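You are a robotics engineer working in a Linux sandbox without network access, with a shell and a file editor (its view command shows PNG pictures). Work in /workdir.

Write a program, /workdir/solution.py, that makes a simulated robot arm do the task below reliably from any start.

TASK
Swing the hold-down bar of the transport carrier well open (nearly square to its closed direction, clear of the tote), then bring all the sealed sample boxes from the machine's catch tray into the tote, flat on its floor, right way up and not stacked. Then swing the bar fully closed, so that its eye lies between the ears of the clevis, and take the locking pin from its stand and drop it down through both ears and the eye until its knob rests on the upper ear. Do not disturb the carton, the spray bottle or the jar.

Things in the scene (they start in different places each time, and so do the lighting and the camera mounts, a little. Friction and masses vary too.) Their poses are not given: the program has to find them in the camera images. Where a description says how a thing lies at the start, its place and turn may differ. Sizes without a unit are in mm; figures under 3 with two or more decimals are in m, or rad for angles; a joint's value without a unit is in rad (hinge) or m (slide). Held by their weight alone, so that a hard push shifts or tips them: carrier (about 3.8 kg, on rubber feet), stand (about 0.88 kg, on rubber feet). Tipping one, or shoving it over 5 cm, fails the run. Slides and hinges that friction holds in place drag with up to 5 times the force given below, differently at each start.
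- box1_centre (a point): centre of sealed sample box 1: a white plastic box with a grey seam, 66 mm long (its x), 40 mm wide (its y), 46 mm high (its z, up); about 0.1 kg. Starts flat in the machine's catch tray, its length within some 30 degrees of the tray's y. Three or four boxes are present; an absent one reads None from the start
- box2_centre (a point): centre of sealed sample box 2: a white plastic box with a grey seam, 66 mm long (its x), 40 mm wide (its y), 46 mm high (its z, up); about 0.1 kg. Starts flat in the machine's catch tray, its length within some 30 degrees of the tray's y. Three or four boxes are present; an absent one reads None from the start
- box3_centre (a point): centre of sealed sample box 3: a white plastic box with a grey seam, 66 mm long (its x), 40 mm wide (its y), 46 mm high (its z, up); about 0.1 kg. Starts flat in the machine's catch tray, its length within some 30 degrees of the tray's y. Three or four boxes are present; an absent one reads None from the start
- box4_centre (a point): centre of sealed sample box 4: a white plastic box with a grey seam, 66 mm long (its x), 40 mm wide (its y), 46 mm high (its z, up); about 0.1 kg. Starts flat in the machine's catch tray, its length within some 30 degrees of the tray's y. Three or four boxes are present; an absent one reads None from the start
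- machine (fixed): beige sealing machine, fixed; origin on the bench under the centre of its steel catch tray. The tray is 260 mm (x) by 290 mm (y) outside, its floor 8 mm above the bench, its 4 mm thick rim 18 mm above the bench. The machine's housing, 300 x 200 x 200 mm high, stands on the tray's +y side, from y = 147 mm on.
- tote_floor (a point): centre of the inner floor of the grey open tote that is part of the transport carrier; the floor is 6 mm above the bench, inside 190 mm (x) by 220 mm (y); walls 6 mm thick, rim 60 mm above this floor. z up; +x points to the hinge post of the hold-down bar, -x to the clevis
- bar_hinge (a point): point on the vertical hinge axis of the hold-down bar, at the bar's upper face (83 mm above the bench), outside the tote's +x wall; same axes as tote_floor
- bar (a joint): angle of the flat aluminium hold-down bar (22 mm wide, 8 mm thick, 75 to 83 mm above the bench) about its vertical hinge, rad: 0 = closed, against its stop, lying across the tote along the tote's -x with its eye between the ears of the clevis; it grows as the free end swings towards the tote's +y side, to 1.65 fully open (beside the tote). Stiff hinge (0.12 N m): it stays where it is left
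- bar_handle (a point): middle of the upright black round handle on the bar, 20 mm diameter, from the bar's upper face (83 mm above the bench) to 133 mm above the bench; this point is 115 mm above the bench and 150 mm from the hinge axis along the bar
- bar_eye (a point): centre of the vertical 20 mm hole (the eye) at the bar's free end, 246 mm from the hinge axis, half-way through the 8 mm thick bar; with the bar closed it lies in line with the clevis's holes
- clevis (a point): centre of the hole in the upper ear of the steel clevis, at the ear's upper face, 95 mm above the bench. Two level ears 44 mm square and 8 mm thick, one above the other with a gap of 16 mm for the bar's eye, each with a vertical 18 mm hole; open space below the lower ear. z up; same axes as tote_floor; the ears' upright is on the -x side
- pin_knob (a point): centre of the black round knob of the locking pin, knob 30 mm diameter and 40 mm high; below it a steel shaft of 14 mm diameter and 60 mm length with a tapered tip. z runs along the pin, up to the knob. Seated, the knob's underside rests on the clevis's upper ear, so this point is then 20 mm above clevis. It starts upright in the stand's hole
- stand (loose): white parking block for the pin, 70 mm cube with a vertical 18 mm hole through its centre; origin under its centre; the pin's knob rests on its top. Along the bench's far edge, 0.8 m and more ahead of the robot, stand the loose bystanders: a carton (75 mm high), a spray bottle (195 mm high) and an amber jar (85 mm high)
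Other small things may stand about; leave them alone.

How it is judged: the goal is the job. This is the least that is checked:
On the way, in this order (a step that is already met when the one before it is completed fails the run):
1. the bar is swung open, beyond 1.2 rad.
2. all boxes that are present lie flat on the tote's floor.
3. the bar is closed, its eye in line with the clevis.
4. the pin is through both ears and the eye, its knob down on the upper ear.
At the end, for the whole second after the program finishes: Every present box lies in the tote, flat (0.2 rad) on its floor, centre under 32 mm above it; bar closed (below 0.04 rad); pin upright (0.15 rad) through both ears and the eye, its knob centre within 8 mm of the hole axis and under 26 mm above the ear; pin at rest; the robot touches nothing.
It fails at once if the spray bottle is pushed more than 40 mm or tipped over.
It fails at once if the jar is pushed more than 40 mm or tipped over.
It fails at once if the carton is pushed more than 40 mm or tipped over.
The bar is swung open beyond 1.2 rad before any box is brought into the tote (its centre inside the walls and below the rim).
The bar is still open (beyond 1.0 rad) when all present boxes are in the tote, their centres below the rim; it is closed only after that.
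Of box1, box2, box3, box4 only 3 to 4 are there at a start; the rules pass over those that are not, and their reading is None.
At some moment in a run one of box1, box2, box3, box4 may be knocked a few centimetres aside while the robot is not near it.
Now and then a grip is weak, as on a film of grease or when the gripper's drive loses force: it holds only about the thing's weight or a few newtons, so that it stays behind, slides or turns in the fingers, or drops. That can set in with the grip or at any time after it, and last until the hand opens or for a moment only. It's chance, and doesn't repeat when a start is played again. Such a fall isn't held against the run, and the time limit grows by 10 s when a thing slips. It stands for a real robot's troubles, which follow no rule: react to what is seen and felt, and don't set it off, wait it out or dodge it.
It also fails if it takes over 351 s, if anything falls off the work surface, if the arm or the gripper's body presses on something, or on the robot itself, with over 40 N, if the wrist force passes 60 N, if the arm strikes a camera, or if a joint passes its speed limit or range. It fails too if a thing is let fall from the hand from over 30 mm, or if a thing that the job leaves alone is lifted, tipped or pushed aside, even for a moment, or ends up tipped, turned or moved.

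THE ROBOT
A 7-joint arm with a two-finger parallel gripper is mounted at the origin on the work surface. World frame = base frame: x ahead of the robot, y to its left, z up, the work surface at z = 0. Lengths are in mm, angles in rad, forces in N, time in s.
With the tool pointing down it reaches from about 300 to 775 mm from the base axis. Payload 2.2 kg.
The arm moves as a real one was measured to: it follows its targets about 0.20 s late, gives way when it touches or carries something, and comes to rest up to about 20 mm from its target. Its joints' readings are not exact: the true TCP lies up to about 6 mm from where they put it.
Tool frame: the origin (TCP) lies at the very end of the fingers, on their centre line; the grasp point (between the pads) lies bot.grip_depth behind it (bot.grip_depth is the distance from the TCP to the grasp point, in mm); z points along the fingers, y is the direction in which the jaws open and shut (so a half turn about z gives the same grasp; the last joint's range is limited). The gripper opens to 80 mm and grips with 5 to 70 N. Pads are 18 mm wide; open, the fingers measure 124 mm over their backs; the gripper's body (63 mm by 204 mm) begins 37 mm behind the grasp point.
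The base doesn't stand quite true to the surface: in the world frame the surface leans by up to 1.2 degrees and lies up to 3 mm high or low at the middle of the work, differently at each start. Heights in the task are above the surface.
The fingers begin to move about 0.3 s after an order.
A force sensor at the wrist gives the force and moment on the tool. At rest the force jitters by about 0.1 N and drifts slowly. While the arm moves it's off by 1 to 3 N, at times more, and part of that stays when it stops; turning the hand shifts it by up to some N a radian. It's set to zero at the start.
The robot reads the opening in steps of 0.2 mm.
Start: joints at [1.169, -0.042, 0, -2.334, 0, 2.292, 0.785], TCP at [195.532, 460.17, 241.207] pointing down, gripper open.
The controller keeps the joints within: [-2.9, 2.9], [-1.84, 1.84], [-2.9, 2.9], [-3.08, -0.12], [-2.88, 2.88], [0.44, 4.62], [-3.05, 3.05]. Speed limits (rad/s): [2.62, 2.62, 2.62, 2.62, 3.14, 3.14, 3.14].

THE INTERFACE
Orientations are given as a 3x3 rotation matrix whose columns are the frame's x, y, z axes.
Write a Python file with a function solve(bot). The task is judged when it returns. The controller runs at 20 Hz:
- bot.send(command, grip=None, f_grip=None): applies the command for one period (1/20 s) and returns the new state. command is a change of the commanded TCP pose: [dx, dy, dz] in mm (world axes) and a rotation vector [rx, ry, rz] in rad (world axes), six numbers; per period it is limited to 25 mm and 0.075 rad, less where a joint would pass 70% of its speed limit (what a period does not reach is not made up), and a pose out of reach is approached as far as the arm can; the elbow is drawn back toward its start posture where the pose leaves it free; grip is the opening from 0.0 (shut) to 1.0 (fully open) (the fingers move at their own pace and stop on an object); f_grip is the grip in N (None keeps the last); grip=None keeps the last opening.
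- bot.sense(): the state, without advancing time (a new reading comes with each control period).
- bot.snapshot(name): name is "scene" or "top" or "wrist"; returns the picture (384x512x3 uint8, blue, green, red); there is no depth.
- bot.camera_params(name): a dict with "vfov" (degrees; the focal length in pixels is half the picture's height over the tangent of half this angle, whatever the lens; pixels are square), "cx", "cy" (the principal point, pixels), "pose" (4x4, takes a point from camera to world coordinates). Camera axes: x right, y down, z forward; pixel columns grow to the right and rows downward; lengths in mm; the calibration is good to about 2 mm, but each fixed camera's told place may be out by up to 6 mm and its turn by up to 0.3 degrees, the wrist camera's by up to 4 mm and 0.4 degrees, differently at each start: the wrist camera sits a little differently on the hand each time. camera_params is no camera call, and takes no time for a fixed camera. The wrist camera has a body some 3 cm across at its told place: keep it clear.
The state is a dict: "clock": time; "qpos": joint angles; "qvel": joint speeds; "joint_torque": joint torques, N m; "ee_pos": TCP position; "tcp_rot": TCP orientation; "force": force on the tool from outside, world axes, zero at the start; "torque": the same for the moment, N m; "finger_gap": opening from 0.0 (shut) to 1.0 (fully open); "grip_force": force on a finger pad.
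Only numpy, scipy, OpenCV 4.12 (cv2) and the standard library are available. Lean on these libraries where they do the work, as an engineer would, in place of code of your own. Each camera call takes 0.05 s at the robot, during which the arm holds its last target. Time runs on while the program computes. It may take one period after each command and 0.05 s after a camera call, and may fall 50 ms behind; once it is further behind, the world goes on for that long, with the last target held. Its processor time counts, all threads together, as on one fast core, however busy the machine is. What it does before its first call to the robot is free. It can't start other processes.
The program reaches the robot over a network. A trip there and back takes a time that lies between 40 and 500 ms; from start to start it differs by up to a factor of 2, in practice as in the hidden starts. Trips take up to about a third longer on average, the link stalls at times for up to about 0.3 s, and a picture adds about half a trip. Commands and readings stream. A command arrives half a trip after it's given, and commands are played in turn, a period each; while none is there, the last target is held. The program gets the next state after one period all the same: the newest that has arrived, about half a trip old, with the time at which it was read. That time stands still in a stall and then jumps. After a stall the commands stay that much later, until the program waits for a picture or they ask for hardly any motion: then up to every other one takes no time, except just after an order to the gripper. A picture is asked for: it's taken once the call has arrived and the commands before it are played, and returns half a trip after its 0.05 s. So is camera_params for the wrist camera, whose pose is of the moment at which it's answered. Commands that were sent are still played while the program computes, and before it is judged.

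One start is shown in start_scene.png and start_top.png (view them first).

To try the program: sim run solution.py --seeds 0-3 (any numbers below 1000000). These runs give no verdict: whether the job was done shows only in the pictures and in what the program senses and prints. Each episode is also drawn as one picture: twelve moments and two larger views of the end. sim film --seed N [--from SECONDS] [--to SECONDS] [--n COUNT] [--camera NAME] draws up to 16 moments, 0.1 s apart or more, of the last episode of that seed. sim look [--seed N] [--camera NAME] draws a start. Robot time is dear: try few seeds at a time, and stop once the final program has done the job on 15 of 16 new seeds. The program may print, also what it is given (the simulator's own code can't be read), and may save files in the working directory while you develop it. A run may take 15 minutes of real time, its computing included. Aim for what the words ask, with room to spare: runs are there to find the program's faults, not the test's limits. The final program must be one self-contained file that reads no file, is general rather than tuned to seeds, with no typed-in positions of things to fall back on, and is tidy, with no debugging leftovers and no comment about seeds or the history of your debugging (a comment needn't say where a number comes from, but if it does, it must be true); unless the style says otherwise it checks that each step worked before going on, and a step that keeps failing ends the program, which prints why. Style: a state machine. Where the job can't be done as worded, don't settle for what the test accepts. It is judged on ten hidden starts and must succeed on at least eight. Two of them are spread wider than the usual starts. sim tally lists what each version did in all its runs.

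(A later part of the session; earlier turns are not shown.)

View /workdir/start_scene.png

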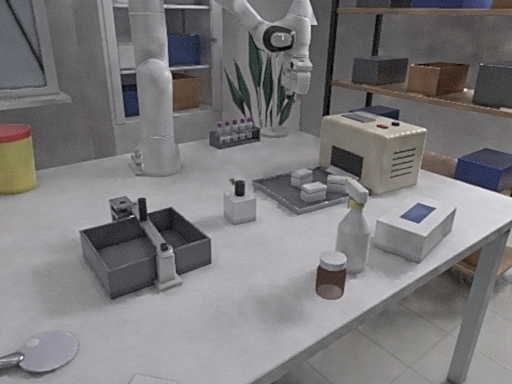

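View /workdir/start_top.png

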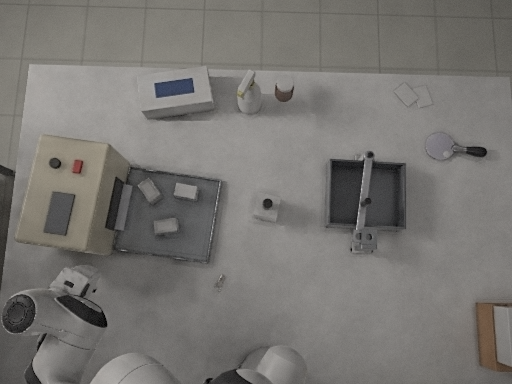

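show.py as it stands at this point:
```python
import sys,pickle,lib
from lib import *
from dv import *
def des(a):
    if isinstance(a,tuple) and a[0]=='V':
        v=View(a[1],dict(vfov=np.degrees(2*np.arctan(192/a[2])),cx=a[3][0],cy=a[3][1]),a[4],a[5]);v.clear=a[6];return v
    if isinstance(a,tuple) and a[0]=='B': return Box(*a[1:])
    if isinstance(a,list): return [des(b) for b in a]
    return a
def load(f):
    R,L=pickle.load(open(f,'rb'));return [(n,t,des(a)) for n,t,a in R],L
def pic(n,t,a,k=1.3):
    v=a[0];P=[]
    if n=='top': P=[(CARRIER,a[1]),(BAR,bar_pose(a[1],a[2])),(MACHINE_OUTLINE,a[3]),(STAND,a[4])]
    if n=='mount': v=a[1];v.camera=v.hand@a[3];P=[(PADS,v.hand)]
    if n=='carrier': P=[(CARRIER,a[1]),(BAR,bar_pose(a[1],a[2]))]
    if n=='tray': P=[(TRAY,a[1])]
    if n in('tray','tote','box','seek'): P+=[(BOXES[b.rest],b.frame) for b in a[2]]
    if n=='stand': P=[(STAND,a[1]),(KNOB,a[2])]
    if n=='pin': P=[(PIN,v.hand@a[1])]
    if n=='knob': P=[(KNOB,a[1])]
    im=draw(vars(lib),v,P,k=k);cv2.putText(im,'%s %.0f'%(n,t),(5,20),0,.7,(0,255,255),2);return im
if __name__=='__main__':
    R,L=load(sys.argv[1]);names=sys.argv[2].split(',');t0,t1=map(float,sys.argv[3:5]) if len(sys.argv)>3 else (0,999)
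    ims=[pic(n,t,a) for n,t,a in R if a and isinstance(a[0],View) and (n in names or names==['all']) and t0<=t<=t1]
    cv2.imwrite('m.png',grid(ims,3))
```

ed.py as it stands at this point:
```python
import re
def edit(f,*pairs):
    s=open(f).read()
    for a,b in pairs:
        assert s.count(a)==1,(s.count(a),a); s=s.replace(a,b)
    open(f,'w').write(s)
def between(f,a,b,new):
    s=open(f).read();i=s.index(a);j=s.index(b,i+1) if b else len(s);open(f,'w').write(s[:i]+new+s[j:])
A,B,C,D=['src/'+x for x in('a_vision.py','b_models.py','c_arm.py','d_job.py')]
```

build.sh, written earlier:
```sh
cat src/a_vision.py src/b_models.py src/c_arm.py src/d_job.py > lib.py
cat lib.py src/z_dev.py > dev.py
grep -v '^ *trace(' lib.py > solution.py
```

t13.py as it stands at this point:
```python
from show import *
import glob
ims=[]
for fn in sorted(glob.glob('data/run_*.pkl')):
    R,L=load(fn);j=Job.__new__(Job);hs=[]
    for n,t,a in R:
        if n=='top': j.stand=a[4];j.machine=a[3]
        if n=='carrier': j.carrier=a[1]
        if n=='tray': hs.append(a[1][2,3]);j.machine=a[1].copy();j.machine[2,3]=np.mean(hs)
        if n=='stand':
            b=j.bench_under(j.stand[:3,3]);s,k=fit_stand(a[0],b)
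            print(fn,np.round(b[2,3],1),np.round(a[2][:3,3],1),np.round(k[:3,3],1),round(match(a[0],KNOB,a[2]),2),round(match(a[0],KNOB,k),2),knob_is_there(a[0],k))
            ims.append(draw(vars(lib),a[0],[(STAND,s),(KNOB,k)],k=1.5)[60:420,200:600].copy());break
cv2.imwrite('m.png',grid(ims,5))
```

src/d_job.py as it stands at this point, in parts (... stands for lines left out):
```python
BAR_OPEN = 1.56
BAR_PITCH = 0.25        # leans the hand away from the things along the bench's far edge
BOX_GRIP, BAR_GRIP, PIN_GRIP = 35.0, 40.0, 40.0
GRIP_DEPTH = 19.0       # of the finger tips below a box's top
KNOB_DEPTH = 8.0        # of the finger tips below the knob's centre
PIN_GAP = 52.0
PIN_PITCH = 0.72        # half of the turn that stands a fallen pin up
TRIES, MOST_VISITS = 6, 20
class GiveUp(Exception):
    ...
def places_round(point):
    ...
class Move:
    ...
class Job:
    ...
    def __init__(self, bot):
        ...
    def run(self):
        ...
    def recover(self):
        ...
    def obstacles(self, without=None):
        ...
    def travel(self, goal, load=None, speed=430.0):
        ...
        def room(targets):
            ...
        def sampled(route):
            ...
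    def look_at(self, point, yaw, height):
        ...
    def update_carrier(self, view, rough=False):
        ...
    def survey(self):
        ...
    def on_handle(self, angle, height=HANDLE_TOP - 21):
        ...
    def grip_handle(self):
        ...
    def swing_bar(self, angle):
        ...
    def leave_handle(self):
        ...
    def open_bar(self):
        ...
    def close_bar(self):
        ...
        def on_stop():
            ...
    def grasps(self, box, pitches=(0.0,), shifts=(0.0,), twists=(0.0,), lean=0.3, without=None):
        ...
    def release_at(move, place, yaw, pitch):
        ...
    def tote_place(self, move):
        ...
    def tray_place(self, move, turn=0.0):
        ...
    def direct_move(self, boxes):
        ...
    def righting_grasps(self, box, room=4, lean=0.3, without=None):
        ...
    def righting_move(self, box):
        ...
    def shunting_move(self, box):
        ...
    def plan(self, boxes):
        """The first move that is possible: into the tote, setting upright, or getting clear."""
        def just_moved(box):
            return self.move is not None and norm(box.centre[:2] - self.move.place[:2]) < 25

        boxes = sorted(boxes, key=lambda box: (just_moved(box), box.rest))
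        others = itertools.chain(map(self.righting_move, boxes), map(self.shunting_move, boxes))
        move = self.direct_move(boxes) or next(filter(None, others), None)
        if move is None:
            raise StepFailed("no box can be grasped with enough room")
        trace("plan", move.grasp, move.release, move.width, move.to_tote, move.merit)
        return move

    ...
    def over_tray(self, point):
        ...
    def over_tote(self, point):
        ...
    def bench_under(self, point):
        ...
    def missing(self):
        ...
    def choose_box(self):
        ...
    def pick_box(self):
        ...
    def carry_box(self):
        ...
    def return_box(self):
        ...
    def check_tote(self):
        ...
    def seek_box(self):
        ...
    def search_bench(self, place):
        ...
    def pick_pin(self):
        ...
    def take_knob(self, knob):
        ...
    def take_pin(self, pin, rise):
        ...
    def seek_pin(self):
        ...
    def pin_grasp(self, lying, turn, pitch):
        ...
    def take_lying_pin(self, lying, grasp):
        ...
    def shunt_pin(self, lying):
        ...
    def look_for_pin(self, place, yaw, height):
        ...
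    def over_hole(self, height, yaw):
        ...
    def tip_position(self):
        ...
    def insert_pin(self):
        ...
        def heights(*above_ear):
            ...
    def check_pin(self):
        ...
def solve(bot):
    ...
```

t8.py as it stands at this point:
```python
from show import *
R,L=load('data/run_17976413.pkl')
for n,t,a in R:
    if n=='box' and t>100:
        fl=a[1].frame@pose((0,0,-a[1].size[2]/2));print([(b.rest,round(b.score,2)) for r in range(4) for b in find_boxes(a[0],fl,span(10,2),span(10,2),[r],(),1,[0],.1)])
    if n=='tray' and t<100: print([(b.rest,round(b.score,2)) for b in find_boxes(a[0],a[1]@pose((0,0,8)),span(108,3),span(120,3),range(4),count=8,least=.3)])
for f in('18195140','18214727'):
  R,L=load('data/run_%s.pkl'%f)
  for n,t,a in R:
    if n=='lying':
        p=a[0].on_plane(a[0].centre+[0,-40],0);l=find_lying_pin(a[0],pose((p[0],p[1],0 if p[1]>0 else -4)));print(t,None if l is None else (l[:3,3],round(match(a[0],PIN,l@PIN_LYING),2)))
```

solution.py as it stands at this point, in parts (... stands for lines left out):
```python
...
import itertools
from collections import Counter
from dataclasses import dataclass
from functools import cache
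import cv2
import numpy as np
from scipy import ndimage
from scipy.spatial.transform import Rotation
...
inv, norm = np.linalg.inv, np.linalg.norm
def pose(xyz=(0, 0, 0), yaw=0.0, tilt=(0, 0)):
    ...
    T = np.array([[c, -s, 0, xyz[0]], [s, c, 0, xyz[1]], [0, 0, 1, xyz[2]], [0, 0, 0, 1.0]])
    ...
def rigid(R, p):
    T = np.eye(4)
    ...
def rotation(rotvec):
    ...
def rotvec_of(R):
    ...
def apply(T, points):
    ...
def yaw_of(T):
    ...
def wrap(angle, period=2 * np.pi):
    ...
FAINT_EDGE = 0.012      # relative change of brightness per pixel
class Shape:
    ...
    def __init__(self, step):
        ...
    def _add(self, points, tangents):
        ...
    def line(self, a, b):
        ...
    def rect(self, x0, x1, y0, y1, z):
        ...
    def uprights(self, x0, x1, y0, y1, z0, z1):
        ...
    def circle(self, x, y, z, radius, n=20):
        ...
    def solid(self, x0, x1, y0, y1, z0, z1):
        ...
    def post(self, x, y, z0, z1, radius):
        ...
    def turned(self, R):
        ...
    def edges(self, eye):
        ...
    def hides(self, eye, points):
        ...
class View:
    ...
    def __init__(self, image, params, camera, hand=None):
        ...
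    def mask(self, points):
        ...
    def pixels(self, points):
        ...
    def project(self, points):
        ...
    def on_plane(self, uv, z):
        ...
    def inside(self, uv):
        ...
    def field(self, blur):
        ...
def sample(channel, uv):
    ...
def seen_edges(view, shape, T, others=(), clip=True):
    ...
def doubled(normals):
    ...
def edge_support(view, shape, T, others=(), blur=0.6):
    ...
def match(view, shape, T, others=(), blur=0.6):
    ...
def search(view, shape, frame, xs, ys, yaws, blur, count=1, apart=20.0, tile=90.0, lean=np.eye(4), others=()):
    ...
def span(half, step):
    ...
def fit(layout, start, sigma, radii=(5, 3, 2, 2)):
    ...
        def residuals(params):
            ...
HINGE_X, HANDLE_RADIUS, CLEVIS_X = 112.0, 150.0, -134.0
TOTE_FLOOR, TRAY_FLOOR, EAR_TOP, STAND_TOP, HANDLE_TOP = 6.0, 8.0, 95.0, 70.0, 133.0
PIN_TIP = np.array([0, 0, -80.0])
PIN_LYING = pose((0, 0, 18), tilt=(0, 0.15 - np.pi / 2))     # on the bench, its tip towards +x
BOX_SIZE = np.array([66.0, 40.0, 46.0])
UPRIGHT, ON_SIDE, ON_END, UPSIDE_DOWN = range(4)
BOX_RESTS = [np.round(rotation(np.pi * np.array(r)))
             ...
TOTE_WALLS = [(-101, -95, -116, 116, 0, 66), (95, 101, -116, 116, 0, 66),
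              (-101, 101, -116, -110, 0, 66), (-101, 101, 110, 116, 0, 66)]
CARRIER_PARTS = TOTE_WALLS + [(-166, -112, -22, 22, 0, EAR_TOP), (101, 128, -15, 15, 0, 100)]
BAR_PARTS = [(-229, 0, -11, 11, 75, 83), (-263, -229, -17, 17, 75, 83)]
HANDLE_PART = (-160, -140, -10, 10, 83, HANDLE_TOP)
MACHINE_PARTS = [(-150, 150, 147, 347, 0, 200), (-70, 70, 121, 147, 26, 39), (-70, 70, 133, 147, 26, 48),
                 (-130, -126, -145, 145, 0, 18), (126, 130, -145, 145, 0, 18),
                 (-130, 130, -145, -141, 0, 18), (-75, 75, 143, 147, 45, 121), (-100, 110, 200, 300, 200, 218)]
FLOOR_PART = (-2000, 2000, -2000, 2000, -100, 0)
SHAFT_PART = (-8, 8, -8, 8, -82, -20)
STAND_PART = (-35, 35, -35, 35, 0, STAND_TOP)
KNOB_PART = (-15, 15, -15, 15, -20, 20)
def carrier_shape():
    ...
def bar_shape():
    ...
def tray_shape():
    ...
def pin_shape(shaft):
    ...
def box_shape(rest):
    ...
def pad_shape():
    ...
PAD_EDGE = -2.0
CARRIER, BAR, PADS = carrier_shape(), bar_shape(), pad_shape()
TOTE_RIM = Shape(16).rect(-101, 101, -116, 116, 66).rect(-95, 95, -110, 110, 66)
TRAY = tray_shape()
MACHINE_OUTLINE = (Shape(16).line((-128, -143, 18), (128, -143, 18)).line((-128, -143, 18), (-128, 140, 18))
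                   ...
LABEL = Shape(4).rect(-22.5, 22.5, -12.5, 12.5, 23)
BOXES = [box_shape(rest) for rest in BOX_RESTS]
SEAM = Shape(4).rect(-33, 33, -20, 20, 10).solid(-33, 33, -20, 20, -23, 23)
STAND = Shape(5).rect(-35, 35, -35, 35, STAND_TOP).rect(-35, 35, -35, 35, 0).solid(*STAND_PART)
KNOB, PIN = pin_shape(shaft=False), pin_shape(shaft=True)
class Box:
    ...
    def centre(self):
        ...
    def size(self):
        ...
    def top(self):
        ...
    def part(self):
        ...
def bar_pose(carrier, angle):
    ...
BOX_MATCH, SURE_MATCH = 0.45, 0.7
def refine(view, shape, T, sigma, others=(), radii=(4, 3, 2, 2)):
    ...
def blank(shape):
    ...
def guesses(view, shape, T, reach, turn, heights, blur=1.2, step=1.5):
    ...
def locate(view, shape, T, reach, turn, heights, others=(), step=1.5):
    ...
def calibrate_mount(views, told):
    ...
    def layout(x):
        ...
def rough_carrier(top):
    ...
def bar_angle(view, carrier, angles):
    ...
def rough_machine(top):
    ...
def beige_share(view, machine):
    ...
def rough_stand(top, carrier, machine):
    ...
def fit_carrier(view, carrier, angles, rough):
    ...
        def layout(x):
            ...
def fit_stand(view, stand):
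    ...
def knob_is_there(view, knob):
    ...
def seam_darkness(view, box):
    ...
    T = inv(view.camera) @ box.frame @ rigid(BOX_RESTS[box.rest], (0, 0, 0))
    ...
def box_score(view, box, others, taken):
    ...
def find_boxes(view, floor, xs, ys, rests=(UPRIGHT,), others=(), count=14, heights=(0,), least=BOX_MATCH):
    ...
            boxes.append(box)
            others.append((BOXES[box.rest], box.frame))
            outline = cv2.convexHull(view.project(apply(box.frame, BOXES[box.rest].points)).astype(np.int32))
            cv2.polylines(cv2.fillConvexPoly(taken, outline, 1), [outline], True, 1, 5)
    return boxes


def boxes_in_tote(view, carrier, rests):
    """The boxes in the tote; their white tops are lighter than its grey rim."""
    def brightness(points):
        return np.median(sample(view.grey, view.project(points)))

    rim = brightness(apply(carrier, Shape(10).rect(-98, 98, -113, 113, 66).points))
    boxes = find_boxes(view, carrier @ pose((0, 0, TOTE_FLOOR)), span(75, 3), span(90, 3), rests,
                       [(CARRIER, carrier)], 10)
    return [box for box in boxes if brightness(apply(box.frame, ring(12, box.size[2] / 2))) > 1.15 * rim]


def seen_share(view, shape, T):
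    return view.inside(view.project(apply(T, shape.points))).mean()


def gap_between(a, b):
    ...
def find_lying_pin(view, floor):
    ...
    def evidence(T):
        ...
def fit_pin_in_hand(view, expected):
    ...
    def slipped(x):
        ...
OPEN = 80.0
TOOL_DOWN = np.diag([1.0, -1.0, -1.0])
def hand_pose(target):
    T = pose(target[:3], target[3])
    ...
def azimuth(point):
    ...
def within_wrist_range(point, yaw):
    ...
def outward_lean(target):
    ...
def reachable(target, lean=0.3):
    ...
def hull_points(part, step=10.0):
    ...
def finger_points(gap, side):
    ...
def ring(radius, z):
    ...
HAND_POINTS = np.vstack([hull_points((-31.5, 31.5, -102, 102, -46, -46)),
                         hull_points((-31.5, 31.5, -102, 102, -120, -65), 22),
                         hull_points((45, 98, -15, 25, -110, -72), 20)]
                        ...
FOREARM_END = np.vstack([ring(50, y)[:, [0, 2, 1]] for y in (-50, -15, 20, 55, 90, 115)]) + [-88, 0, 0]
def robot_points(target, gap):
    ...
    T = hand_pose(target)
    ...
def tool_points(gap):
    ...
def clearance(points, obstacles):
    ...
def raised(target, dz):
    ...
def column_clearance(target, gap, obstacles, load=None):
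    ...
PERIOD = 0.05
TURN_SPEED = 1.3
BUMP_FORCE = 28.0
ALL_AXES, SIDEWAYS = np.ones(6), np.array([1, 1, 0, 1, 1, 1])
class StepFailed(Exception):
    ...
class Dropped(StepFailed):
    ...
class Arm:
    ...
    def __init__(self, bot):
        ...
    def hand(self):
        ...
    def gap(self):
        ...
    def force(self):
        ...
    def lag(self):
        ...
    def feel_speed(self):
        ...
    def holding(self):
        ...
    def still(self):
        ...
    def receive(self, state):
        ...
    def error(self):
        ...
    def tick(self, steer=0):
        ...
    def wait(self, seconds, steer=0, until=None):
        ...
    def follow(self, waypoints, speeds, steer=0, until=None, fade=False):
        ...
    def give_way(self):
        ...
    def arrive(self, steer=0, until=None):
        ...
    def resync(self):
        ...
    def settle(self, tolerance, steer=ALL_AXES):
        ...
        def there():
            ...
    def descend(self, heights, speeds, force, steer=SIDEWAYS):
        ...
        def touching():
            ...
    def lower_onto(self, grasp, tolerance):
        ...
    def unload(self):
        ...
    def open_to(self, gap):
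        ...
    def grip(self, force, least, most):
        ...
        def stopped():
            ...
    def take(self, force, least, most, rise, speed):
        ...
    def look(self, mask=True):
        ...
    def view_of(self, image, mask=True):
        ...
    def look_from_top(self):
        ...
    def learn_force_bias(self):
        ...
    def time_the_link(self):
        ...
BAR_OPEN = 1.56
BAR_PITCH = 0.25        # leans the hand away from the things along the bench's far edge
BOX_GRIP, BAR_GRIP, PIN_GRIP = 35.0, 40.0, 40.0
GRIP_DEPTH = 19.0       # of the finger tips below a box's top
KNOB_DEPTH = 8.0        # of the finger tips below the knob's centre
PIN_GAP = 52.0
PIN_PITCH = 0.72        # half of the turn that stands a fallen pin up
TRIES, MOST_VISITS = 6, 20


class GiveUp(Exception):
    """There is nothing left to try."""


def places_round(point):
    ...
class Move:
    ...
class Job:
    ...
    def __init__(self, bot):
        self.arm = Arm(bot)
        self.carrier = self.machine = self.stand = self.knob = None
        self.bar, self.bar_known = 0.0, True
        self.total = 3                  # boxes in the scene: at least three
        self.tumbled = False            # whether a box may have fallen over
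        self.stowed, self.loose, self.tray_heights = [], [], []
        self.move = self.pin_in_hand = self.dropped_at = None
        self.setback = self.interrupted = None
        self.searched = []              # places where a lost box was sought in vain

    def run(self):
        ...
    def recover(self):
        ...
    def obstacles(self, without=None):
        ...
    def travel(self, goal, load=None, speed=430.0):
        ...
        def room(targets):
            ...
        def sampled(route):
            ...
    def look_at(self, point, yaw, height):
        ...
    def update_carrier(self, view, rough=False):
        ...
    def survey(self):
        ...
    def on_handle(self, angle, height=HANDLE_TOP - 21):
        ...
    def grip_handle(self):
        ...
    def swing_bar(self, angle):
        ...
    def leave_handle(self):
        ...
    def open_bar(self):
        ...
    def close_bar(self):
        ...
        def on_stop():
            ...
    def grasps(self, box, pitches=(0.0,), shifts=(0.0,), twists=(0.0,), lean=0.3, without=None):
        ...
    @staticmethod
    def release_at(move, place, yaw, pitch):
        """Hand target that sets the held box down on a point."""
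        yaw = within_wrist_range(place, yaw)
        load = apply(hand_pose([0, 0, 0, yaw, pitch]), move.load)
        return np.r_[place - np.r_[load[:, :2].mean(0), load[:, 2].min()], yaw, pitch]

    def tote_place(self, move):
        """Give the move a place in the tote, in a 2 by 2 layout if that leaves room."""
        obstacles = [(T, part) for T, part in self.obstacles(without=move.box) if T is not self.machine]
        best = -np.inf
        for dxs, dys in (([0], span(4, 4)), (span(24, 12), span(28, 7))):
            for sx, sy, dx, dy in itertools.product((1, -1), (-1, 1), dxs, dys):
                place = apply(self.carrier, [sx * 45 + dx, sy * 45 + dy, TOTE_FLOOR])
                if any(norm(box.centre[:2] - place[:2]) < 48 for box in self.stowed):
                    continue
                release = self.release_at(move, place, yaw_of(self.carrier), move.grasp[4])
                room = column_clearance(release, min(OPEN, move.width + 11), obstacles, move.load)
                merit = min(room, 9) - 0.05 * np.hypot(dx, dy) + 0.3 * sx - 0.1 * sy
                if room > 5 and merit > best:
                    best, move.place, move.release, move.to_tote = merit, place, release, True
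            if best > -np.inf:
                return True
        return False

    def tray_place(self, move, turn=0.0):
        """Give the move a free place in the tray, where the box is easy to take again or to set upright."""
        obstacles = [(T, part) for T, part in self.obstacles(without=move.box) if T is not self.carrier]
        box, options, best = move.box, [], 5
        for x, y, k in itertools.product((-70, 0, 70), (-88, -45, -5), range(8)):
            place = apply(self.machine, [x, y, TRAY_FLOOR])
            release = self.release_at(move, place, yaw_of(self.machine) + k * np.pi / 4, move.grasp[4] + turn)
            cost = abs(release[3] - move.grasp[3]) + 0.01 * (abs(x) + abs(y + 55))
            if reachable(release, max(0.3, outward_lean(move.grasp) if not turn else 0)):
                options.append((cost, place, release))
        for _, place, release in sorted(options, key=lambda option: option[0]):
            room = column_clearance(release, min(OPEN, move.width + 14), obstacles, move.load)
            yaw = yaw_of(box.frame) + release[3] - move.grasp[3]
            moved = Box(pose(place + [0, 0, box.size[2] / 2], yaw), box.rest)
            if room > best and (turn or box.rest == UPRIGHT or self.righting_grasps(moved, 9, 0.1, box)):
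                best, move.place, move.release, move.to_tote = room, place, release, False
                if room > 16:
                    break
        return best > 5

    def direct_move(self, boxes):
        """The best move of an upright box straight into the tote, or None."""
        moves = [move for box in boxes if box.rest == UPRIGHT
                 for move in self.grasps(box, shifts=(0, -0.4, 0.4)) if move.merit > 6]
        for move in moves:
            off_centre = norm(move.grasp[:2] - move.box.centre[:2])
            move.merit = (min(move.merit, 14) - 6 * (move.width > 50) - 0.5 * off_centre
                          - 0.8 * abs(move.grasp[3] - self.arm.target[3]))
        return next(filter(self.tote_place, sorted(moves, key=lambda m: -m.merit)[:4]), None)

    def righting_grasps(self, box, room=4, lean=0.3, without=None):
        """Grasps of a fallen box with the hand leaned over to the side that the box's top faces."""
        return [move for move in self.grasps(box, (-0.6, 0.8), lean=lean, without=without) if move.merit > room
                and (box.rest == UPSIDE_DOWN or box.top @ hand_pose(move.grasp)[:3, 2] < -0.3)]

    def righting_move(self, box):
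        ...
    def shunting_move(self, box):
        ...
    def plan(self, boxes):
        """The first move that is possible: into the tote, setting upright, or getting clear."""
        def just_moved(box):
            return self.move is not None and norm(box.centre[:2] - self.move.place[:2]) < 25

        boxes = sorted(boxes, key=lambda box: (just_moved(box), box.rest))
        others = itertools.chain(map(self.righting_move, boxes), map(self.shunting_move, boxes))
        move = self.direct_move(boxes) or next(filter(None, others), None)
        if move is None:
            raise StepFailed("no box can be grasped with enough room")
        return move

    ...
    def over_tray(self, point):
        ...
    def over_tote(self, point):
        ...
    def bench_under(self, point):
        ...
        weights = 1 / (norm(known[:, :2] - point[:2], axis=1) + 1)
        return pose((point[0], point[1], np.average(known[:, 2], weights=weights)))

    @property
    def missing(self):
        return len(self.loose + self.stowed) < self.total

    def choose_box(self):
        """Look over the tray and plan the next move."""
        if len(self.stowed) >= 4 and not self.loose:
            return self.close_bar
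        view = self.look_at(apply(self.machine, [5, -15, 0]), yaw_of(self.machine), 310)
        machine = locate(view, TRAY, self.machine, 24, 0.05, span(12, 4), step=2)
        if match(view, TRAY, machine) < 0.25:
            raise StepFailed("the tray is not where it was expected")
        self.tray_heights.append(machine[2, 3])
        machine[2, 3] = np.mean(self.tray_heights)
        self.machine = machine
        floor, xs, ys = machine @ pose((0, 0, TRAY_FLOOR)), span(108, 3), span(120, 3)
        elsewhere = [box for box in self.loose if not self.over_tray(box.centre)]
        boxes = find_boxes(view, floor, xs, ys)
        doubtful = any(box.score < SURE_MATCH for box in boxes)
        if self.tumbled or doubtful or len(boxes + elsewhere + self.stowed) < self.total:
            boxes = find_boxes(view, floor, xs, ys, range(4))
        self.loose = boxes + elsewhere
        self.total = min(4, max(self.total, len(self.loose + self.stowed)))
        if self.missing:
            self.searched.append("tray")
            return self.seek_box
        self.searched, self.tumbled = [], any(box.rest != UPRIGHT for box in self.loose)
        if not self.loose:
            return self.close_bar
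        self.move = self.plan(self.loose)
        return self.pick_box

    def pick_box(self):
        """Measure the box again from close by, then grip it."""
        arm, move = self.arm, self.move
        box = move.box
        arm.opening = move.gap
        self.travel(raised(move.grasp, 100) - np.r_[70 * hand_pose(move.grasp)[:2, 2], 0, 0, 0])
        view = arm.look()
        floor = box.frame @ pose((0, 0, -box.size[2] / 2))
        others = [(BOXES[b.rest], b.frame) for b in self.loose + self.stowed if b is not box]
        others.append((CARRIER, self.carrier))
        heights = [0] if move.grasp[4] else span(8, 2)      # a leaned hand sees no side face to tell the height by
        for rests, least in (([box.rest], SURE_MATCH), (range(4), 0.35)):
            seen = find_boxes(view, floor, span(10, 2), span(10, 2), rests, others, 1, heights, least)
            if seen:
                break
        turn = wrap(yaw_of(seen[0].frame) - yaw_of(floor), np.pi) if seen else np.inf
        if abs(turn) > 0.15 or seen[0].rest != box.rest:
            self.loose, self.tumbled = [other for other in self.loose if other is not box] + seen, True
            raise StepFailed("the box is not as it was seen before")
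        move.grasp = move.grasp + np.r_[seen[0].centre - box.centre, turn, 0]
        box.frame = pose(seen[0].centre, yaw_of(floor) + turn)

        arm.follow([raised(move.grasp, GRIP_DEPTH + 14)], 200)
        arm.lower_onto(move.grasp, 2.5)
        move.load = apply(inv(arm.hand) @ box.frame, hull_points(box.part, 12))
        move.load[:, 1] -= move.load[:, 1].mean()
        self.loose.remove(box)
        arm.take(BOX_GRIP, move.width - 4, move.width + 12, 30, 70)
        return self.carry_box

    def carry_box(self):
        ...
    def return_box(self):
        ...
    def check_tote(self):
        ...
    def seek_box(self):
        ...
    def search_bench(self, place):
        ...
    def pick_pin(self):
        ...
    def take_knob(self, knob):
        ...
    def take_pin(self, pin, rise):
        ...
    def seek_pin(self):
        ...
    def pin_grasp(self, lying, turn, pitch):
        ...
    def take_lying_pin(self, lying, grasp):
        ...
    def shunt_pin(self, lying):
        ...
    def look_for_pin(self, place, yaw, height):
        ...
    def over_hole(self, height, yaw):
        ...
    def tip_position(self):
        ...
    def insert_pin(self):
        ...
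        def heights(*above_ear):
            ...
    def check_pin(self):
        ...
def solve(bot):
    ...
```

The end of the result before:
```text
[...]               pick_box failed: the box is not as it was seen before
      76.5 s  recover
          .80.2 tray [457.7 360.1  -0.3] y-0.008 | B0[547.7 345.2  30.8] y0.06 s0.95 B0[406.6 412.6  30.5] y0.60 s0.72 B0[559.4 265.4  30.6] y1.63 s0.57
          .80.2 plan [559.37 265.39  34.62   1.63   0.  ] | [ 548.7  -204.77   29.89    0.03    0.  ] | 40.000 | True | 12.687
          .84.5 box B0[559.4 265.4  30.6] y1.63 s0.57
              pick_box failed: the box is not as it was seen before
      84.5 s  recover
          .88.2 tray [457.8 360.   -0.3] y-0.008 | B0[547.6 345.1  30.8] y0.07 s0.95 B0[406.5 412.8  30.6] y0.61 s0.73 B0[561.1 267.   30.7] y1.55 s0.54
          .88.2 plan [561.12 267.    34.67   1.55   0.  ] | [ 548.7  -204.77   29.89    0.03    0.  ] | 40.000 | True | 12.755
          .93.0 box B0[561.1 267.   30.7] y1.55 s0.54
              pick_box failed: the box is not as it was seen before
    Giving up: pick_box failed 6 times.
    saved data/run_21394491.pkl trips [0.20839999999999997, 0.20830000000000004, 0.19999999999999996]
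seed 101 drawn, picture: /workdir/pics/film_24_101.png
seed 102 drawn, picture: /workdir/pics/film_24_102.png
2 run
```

```bash
cd /workdir && python - <<'E'
from show import *
ims=[]
R,L=load('data/run_21394491.pkl')
ims+=[pic(n,t,a) for n,t,a in R if n in('tray','box') and 40<t<61]
ims+=[cv2.resize(a[0].image,None,fx=1.3,fy=1.3) for n,t,a in R if n=='tray'][:1]
R,L=load('data/run_21483089.pkl')
ims+=[pic(n,t,a) for n,t,a in R if n in('tote',)]
ims+=[pic(n,t,a) for n,t,a in R if n in('tray',)][:1]
cv2.imwrite('m.png',grid(ims,3))
E
sim film --seed 101 --from 35 --to 39.5 --n 12 --camera wrist
```

View /workdir/m.png

```text
picture: /workdir/pics/part_0_101.png
```

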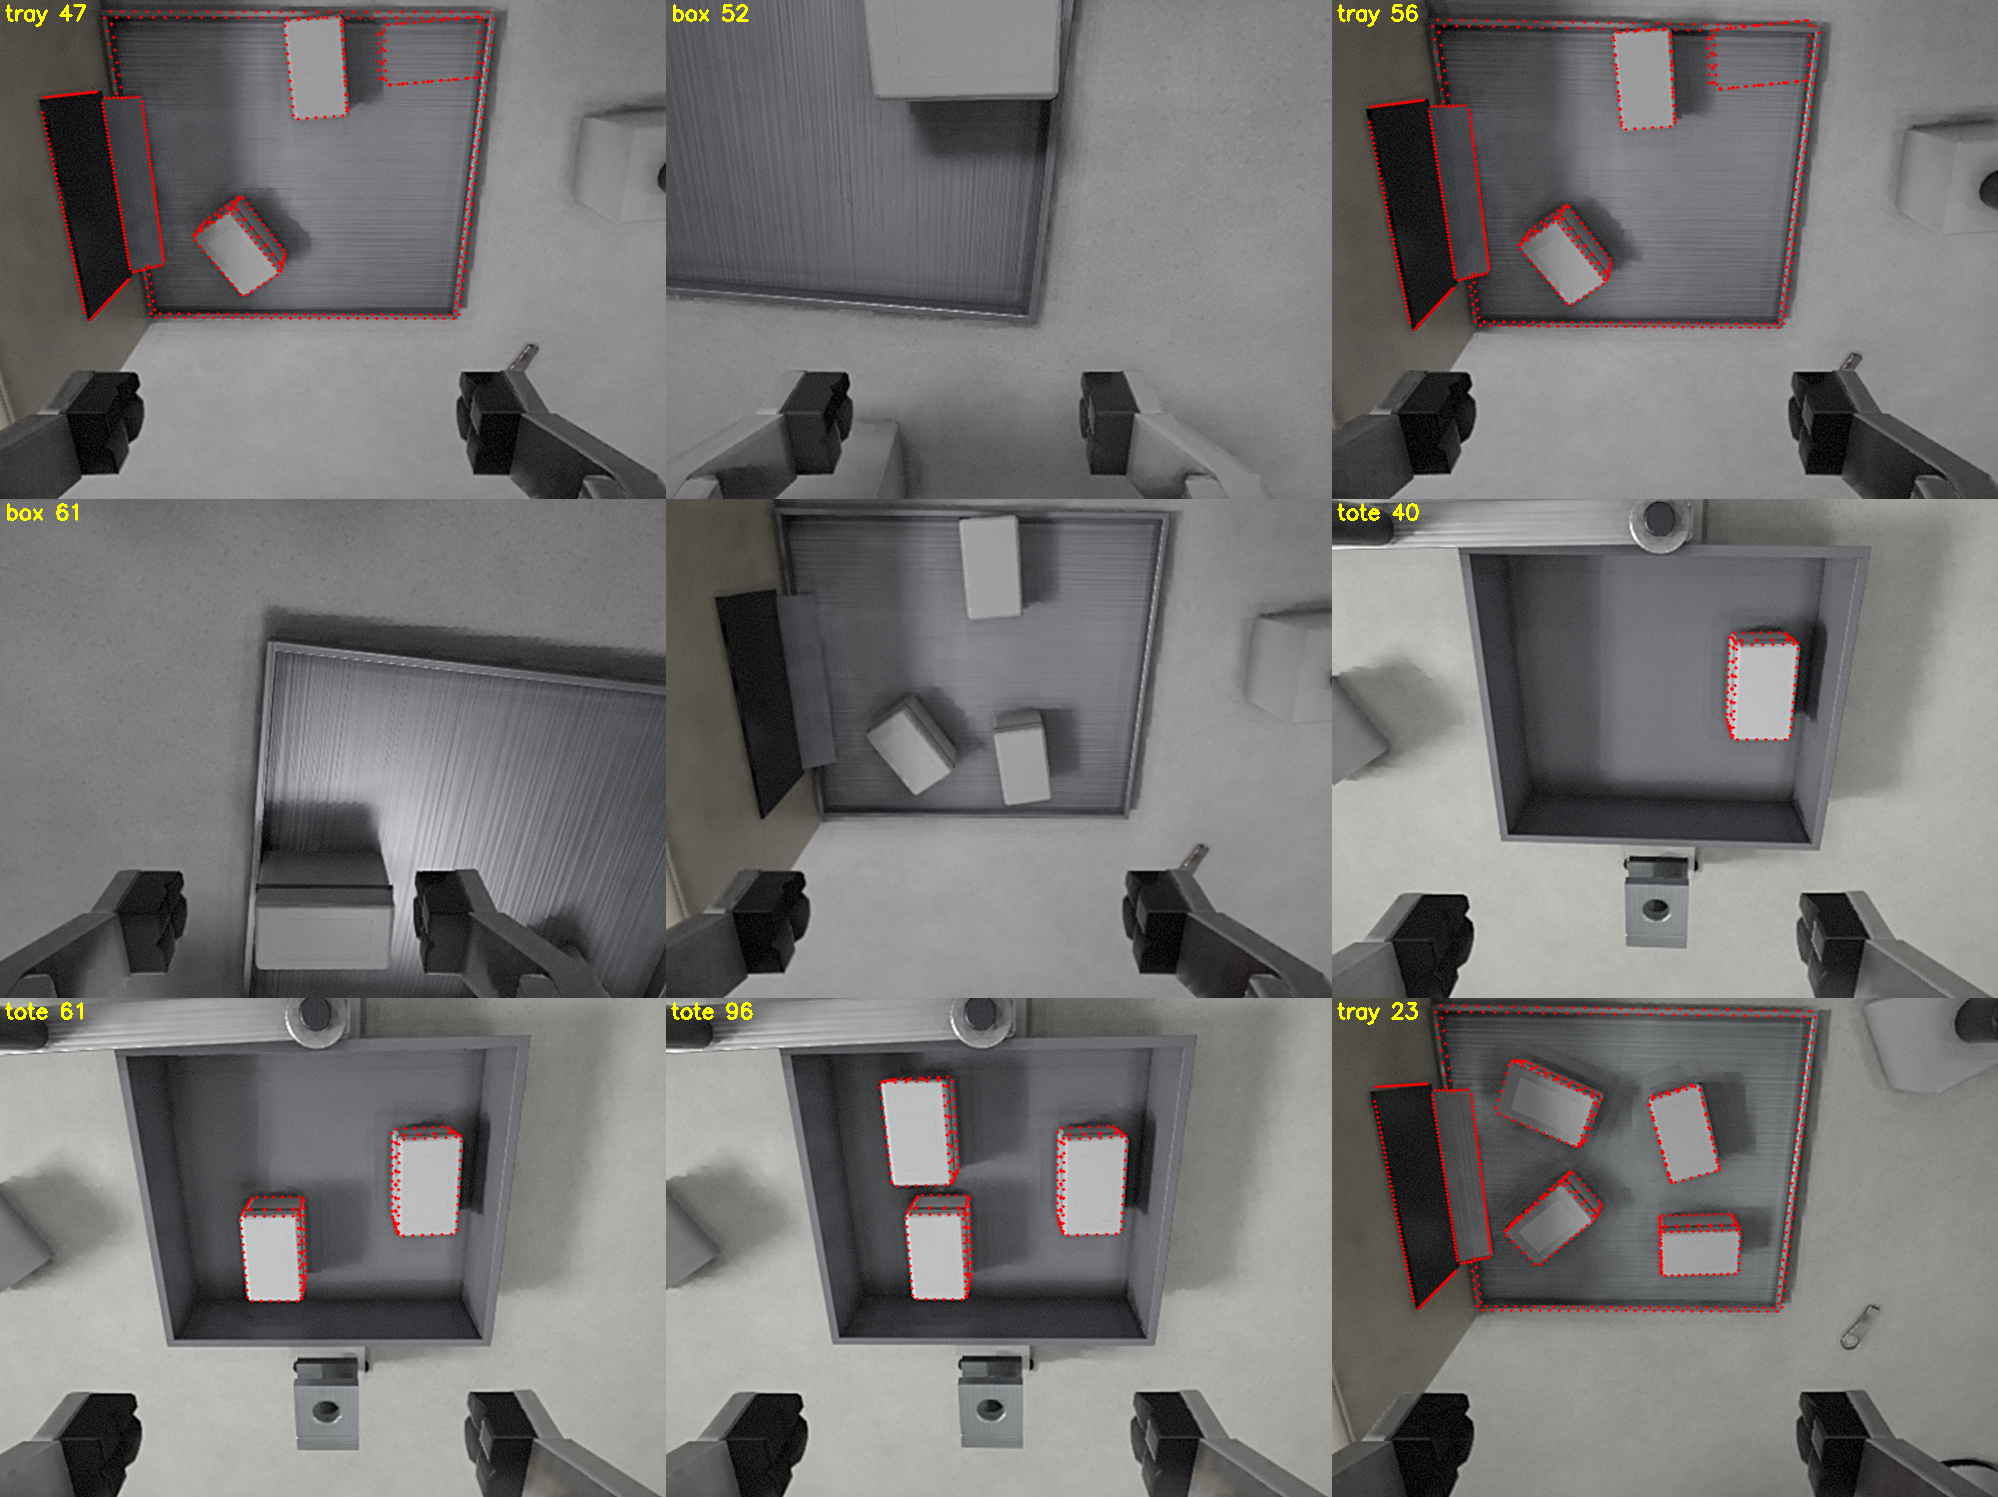

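```bash
cd /workdir && cat > t14.py <<'E'
from show import *
import glob
from multiprocessing import Pool
def feat(v,b):
    g=np.array(list(itertools.product(span(.36,.06),span(.36,.06),[.5])))*b.size
    top=v.project(apply(b.frame,g));gr=sample(v.grey,top)
    rough=np.median(np.hypot(sample(v.gx,top),sample(v.gy,top)))
    out=Shape(4).rect(-b.size[0]/2-5,b.size[0]/2+5,-b.size[1]/2-5,b.size[1]/2+5,b.size[2]/2).points
    o=sample(v.grey,v.project(apply(b.frame,out)))
    inn=Shape(4).rect(-b.size[0]/2+4,b.size[0]/2-4,-b.size[1]/2+4,b.size[1]/2-4,b.size[2]/2).points
    i=sample(v.grey,v.project(apply(b.frame,inn)))
    return np.log(np.median(gr)/np.median(o)),rough*100,np.log(np.median(i)/np.median(o))
def f(fn):
    R,L=load(fn);o=[]
    for n,t,a in R:
        if n=='tray':
            for b in find_boxes(a[0],a[1]@pose((0,0,8)),span(108,3),span(120,3),least=.3):
                o.append((round(b.score,2),fn[9:17],round(t),*np.round(feat(a[0],b),2).tolist()))
    return o
r=sorted(sum(Pool(4).map(f,[x for x in glob.glob('data/run_*.pkl') if not any(k in x for k in('17976413','1951','1998','19'+'9','run_19'))]),[]))
for x in r:
    if x[0]<.7: print(x)
a=np.array([x[3:] for x in r if x[0]>=.7]);print(len(a),np.percentile(a,[0,2,10,50,90,100],axis=0))
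E
python t14.py
```

```text
(0.3, '16799226', 25, 0.1899999976158142, 1.690000057220459, 0.03999999910593033)
(0.3, '17472428', 52, -0.03999999910593033, 1.4900000095367432, -0.20999999344348907)
(0.31, '17472428', 26, 0.14000000059604645, 1.590000033378601, -0.009999999776482582)
(0.31, '17599411', 27, 0.07999999821186066, 1.1299999952316284, 0.03999999910593033)
(0.31, '20147978', 87, 0.009999999776482582, 1.840000033378601, -0.07999999821186066)
(0.32, '16799226', 73, -0.03999999910593033, 1.840000033378601, -0.23000000417232513)
(0.32, '20188273', 120, 0.11999999731779099, 0.7099999785423279, 0.07999999821186066)
(0.32, '21483089', 131, -0.05999999865889549, 1.0399999618530273, -0.03999999910593033)
(0.33, '16806634', 74, 0.15000000596046448, 2.009999990463257, 0.019999999552965164)
(0.33, '17472428', 82, 0.009999999776482582, 1.7000000476837158, -0.15000000596046448)
(0.33, '21483089', 131, 0.029999999329447746, 0.7900000214576721, -0.019999999552965164)
(0.34, '17339859', 56, 0.07999999821186066, 0.7599999904632568, 0.05999999865889549)
(0.34, '17339859', 63, 0.03999999910593033, 0.6200000047683716, 0.009999999776482582)
(0.34, '20188273', 120, 0.12999999523162842, 0.5299999713897705, 0.10000000149011612)
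(0.34, '21483089', 115, -0.03999999910593033, 0.9700000286102295, -0.03999999910593033)
(0.35, '16806634', 29, 0.12999999523162842, 1.6299999952316284, 0.11999999731779099)
(0.35, '21483089', 43, -0.03999999910593033, 0.7900000214576721, -0.029999999329447746)
(0.36, '16806634', 51, 0.05000000074505806, 1.7899999618530273, -0.029999999329447746)
(0.36, '17339859', 49, 0.11999999731779099, 0.8100000023841858, 0.09000000357627869)
(0.36, '17339859', 77, 0.07000000029802322, 0.6600000262260437, 0.03999999910593033)
(0.37, '21483089', 64, -0.03999999910593033, 0.8700000047683716, -0.03999999910593033)
(0.38, '17339859', 70, 0.03999999910593033, 0.6800000071525574, 0.009999999776482582)
(0.38, '21483089', 79, -0.05000000074505806, 0.9900000095367432, -0.03999999910593033)
(0.39, '20188273', 23, 0.07999999821186066, 0.75, 0.05000000074505806)
(0.39, '20188273', 45, 0.07000000029802322, 0.5299999713897705, 0.019999999552965164)
(0.4, '17339859', 27, 0.10000000149011612, 0.7599999904632568, 0.05999999865889549)
(0.41, '17339859', 84, 0.07999999821186066, 0.6000000238418579, 0.03999999910593033)
(0.46, '21394491', 56, -0.05000000074505806, 1.2300000190734863, -0.07000000029802322)
(0.46, '21394491', 64, -0.05000000074505806, 1.2200000286102295, -0.07000000029802322)
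(0.52, '20188273', 68, 0.5, 0.4699999988079071, 0.49000000953674316)
(0.53, '17339859', 49, 0.5099999904632568, 0.41999998688697815, 0.5)
(0.53, '17339859', 70, 0.5199999809265137, 0.4699999988079071, 0.5099999904632568)
(0.53, '17339859', 77, 0.5299999713897705, 0.5299999713897705, 0.5199999809265137)
(0.53, '20188273', 45, 0.47999998927116394, 0.46000000834465027, 0.4699999988079071)
(0.54, '17339859', 27, 0.4300000071525574, 0.4399999976158142, 0.4099999964237213)
(0.54, '20188273', 23, 0.4300000071525574, 0.4300000071525574, 0.4099999964237213)
(0.54, '21394491', 72, 0.15000000596046448, 1.059999942779541, 0.15000000596046448)
(0.54, '21394491', 88, 0.14000000059604645, 1.190000057220459, 0.07999999821186066)
(0.56, '21394491', 24, 0.029999999329447746, 1.149999976158142, 0.009999999776482582)
(0.57, '17339859', 84, 0.44999998807907104, 0.46000000834465027, 0.4300000071525574)
(0.57, '21394491', 80, 0.07000000029802322, 0.9200000166893005, 0.05999999865889549)
(0.58, '21394491', 47, 0.10000000149011612, 0.9900000095367432, 0.07999999821186066)
(0.59, '17339859', 63, 0.49000000953674316, 0.5199999809265137, 0.47999998927116394)
(0.59, '20188273', 94, 0.4000000059604645, 0.4699999988079071, 0.3799999952316284)
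(0.61, '17339859', 84, 0.25, 0.28999999165534973, 0.25)
(0.62, '17339859', 70, 0.23999999463558197, 0.27000001072883606, 0.23999999463558197)
(0.62, '17339859', 77, 0.25, 0.3199999928474426, 0.25)
(0.63, '17339859', 63, 0.23999999463558197, 0.30000001192092896, 0.25)
(0.64, '16806634', 94, 0.23000000417232513, 0.2199999988079071, 0.23999999463558197)
(0.64, '17339859', 27, 0.3199999928474426, 0.28999999165534973, 0.33000001311302185)
(0.64, '17339859', 49, 0.27000001072883606, 0.33000001311302185, 0.27000001072883606)
(0.64, '17339859', 56, 0.25, 0.30000001192092896, 0.25999999046325684)
(0.64, '20188273', 45, 0.2800000011920929, 0.30000001192092896, 0.2800000011920929)
(0.65, '16799226', 25, 0.3100000023841858, 0.5299999713897705, 0.15000000596046448)
(0.65, '17339859', 56, 0.49000000953674316, 0.4699999988079071, 0.49000000953674316)
(0.67, '16149228', 34, 0.5600000023841858, 0.25999999046325684, 0.550000011920929)
(0.69, '16149228', 59, 0.5099999904632568, 0.33000001311302185, 0.47999998927116394)
(0.69, '17339859', 27, 0.30000001192092896, 0.36000001430511475, 0.30000001192092896)
(0.69, '21394491', 72, 0.6700000166893005, 0.7699999809265137, 0.6899999976158142)
123 [[0.23  0.16  0.12 ]
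 [0.29  0.164 0.164]
 [0.332 0.2   0.32 ]
 [0.49  0.31  0.45 ]
 [0.77  1.12  0.78 ]
 [0.87  1.3   0.87 ]]
```

```bash
cd /workdir && cat > e19.py <<'E'
from ed import *
edit(B,('''def boxes_in_tote(view, carrier, rests):
    """The boxes in the tote; their white tops are lighter than its grey rim."""
    def brightness(points):
        return np.median(sample(view.grey, view.project(points)))

    rim = brightness(apply(carrier, Shape(10).rect(-98, 98, -113, 113, 66).points))
    boxes = find_boxes(view, carrier @ pose((0, 0, TOTE_FLOOR)), span(75, 3), span(90, 3), rests,
                       [(CARRIER, carrier)], 10)
    return [box for box in boxes if brightness(apply(box.frame, ring(12, box.size[2] / 2))) > 1.15 * rim]
''','''def brightness(view, T, x, y, z):
    """Median brightness along a level rectangle of half sizes x and y at height z in the frame T."""
    return np.median(sample(view.grey, view.project(apply(T, Shape(4).rect(-x, x, -y, y, z).points))))


def top_brightness(view, box):
    return brightness(view, box.frame, *box.size * [0.25, 0.25, 0.5])


def boxes_in_tray(view, machine, rests):
    """The boxes in the tray. Its streaks and shadows can mimic an outline, but not a lighter top."""
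    boxes = find_boxes(view, machine @ pose((0, 0, TRAY_FLOOR)), span(108, 3), span(120, 3), rests, least=0.4)
    return [box for box in boxes if box.score > SURE_MATCH
            or top_brightness(view, box) > 1.2 * brightness(view, box.frame, *box.size / 2 + [5, 5, 0])]


def boxes_in_tote(view, carrier, rests):
    """The boxes in the tote; their white tops are lighter than its grey rim."""
    boxes = find_boxes(view, carrier @ pose((0, 0, TOTE_FLOOR)), span(75, 3), span(90, 3), rests,
                       [(CARRIER, carrier)], 10)
    return [box for box in boxes if top_brightness(view, box) > 1.15 * brightness(view, carrier, 98, 113, 66)]
'''))
s=open(D).read()
def rep(a,b,new):
    global s
    i=s.index(a);j=s.index(b,i);s=s[:i]+new+s[j:]
rep('    def tote_place','    def tray_place','''    def tote_place(self, move, anywhere):
        """Give the move a place in the tote: at one of its four slots, or anywhere that has room."""
        obstacles = [(T, part) for T, part in self.obstacles(without=move.box) if T is not self.machine]
        others = [box for box in self.stowed if box is not move.box]
        close = [(self.carrier, wall) for wall in TOTE_WALLS] + [(box.frame, box.part) for box in others]
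        spots = (itertools.product(span(70, 7), span(84, 7)) if anywhere
                 else [(x, y + dy) for x, y in SLOTS for dy in span(4, 4)])
        places = [apply(self.carrier, [x, y, TOTE_FLOOR]) for x, y in spots]
        places = [place for place in places if all(norm((box.centre - place)[:2]) > 45 for box in others)]
        gap, options = min(OPEN, move.width + 11), []
        low = np.vstack([move.load, finger_points(gap, -1), finger_points(gap, 1)])
        for turn in (0, np.pi / 2) if anywhere else (0,):
            offset = self.release_at(move, self.carrier[:3, 3], yaw_of(self.carrier) + turn, move.grasp[4])
            offset[:3] -= self.carrier[:3, 3]
            points = apply(hand_pose(offset), low)
            for place in places:
                room, (x, y, _) = clearance(points + place, close), apply(inv(self.carrier), place)
                if room > 4:
                    merit = min(room, 8) - 0.05 * self.off_slot(place) + 0.007 * x - 0.002 * y
                    options.append((merit, place, offset + np.r_[place, 0, 0]))
        for _, place, release in sorted(options, key=lambda option: -option[0]):
            if column_clearance(release, gap, obstacles, move.load) > 4:
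                move.place, move.release, move.to_tote = place, release, True
                return True
        return False

    def off_slot(self, point):
        return norm(SLOTS - apply(inv(self.carrier), point)[:2], axis=1).min()

''')
rep('    def direct_move','    def righting_grasps','''    def direct_grasps(self, boxes):
        """The best upright grasp across a box and the best along one, the better first."""
        moves = [move for box in boxes if box.rest == UPRIGHT
                 for move in self.grasps(box, shifts=(0, -0.4, 0.4)) if move.merit > 6]
        for move in moves:
            off_centre = norm(move.grasp[:2] - move.box.centre[:2])
            move.merit = (min(move.merit, 14) - 6 * (move.width > 50) - 0.5 * off_centre
                          - 0.8 * abs(move.grasp[3] - self.arm.target[3]) - 3 * (move.box.score < SURE_MATCH))
        best = {}
        for move in sorted(moves, key=lambda m: -m.merit):
            best.setdefault(move.width, move)
        return list(best.values())

    def stowing_move(self, grasps, anywhere=False):
        return next((move for move in grasps if self.tote_place(move, anywhere)), None)

    def tidying_move(self):
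        """A move that makes room in the tote by taking a box that lies off its slot, or None."""
        for box in sorted(self.stowed, key=lambda b: -self.off_slot(b.centre))[:2]:
            move = self.stowing_move(self.direct_grasps([box])) or self.shunting_move(box)
            if move is not None:
                self.stowed.remove(box)
                self.loose.append(box)
                return move
        return None

''')
rep('        """The first move that is possible','        trace("plan"','''        """The first move that is possible: into the tote, making room there, setting upright, getting clear."""
        def just_moved(box):
            return self.move is not None and norm(box.centre[:2] - self.move.place[:2]) < 25

        boxes, grasps = sorted(boxes, key=lambda box: (just_moved(box), box.rest)), self.direct_grasps(boxes)
        move = self.stowing_move(grasps) or self.stowing_move(grasps, anywhere=True)
        if move is None and grasps:
            move = self.tidying_move()
        others = itertools.chain(map(self.righting_move, boxes), map(self.shunting_move, boxes))
        move = move or next(filter(None, others), None)
        if move is None:
            raise StepFailed("no box can be grasped with enough room")
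''')
rep('    def choose_box','    def pick_box','''    def look_at_tray(self, turn):
        """Bring the list of loose boxes up to date from a look at the tray, with the hand turned by turn."""
        view = self.look_at(apply(self.machine, [5, -15, 0]), yaw_of(self.machine) + turn, 310)
        machine = locate(view, TRAY, self.machine, 24, 0.05, span(12, 4), step=2)
        if match(view, TRAY, machine) < 0.25:
            raise StepFailed("the tray is not where it was expected")
        self.tray_heights.append(machine[2, 3])
        machine[2, 3] = np.mean(self.tray_heights)
        self.machine = machine
        elsewhere = [box for box in self.loose if not self.over_tray(box.centre)]
        boxes = boxes_in_tray(view, machine, [UPRIGHT])
        doubtful = any(box.score < SURE_MATCH for box in boxes)
        if self.tumbled or doubtful or len(boxes + elsewhere + self.stowed) < self.total:
            boxes = boxes_in_tray(view, machine, range(4))
        trace("tray", view, machine, boxes)
        sure = [box for box in boxes if box.score > SURE_MATCH]
        self.total = min(4, max(self.total, len(sure + elsewhere + self.stowed)))
        self.loose = elsewhere + [box for box in boxes if box in sure or self.missing_but(boxes + elsewhere)
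                                  or all(norm(box.centre - place) > 20 for place in self.empty_places)]

    def choose_box(self):
        """Look over the tray and plan the next move."""
        if len(self.stowed) >= 4 and not self.loose:
            return self.close_bar
        self.look_at_tray(0.0)
        if self.missing or not self.loose:
            self.look_at_tray(1.0)
        if self.missing:
            self.searched.append("tray")
            return self.seek_box
        self.searched, self.tumbled = [], any(box.rest != UPRIGHT for box in self.loose)
        if not self.loose:
            return self.close_bar
        self.move = self.plan(self.loose)
        return self.pick_box

''')
s=s.replace('''        self.loose = elsewhere + [box for box in boxes if box in sure or self.missing_but(boxes + elsewhere)
                                  or all(norm(box.centre - place) > 20 for place in self.empty_places)]
''','''        self.loose = elsewhere + [box for box in boxes if box in sure
                                  or all(norm(box.centre - place) > 20 for place in self.empty_places)]
        if self.missing:
            self.loose = elsewhere + boxes
''')
open(D,'w').write(s)
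edit(D,('''            self.loose, self.tumbled = [other for other in self.loose if other is not box] + seen, True
''','''            self.loose, self.tumbled = [other for other in self.loose if other is not box] + seen, True
            self.empty_places += [] if seen else [box.centre]
'''),
('''        self.searched = []  ''','''        self.empty_places = []          # where a close look showed no box after all
        self.searched = []  '''),
('''        self.loose.remove(box)
        arm.take(''','''        self.loose.remove(box)
        self.total = min(4, max(self.total, len(self.stowed) + 1))
        arm.take('''),
("TRIES, MOST_VISITS","SLOTS = np.array([(45, -45), (45, 45), (-45, -45), (-45, 45)])      # for boxes in the tote\nTRIES, MOST_VISITS"))
E
python e19.py; sh build.sh; cat > t15.py <<'E'
from show import *
import time,glob
from multiprocessing import Pool
lib.trace=lambda *a:None
class A: target=np.zeros(5)
def scene(fn):
    R,L=load(fn);j=Job.__new__(Job);j.arm=A;j.bar=1.56;j.knob=j.move=None;j.stowed=[]
    for n,t,a in R:
        if n=='top': j.stand=a[4]
        if n=='carrier': j.carrier=a[1]
        if n=='tray': j.machine=a[1];j.loose=a[2];return j
F=['21483089','20188273','20147148','17493127']
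def trial(i):
    rng=np.random.default_rng(i);j=scene('data/run_%s.pkl'%F[i%4]);when=rng.integers(1,4);o='';mx=0;knocked=False
    for k in range(12):
        if not j.loose: return o,mx
        if len(j.stowed)==when and not knocked:
            knocked=True;b=j.stowed[rng.integers(when)];a=rng.uniform(0,6.28);d=rng.uniform(25,65);w=rng.normal(0,.25);f0=b.frame
            for s in np.linspace(0,1,30):
                nb=Box(pose(f0[:3,3]+s*d*np.array([np.cos(a),np.sin(a),0]),yaw_of(f0)+s*w),0)
                if clearance(apply(nb.frame,hull_points(nb.part,6)),[(j.carrier,x) for x in TOTE_WALLS]+[(x.frame,x.part) for x in j.stowed if x is not b])<0: break
                b.frame=nb.frame
            o+='k'
        t0=time.process_time();n=len(j.stowed)
        try: j.move=m=j.plan(j.loose)
        except StepFailed: return o+'X',mx
        mx=max(mx,time.process_time()-t0);b=m.box;j.loose.remove(b)
        nb=Box(pose(m.place+[0,0,23]+np.r_[rng.normal(0,2,2),0],yaw_of(b.frame)+m.release[3]-m.grasp[3]),0,.9)
        (j.stowed if m.to_tote else j.loose).append(nb)
        o+=('t' if len(j.stowed)==n else 'T' if j.off_slot(m.place)<5 else 'A') if m.to_tote else ('s' if len(j.stowed)==n else 'O')
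    return o+'LOOP',mx
r=Pool(4).map(trial,range(160));print(Counter(x[0].replace('s','') for x in r),max(x[1] for x in r),[ (i,x[0]) for i,x in enumerate(r) if 'X' in x[0] or 'L' in x[0]])
E
python t15.py
```

```text
Counter({'TTTkT': 49, 'TTkTT': 45, 'TkTTT': 30, 'TTkTA': 10, 'TTTkA': 8, 'TkTTA': 7, 'TkTAA': 4, 'TkTTOTT': 3, 'TkTTtT': 2, 'TTTktT': 1, 'TTkAA': 1}) 0.44314474599999976 []
```

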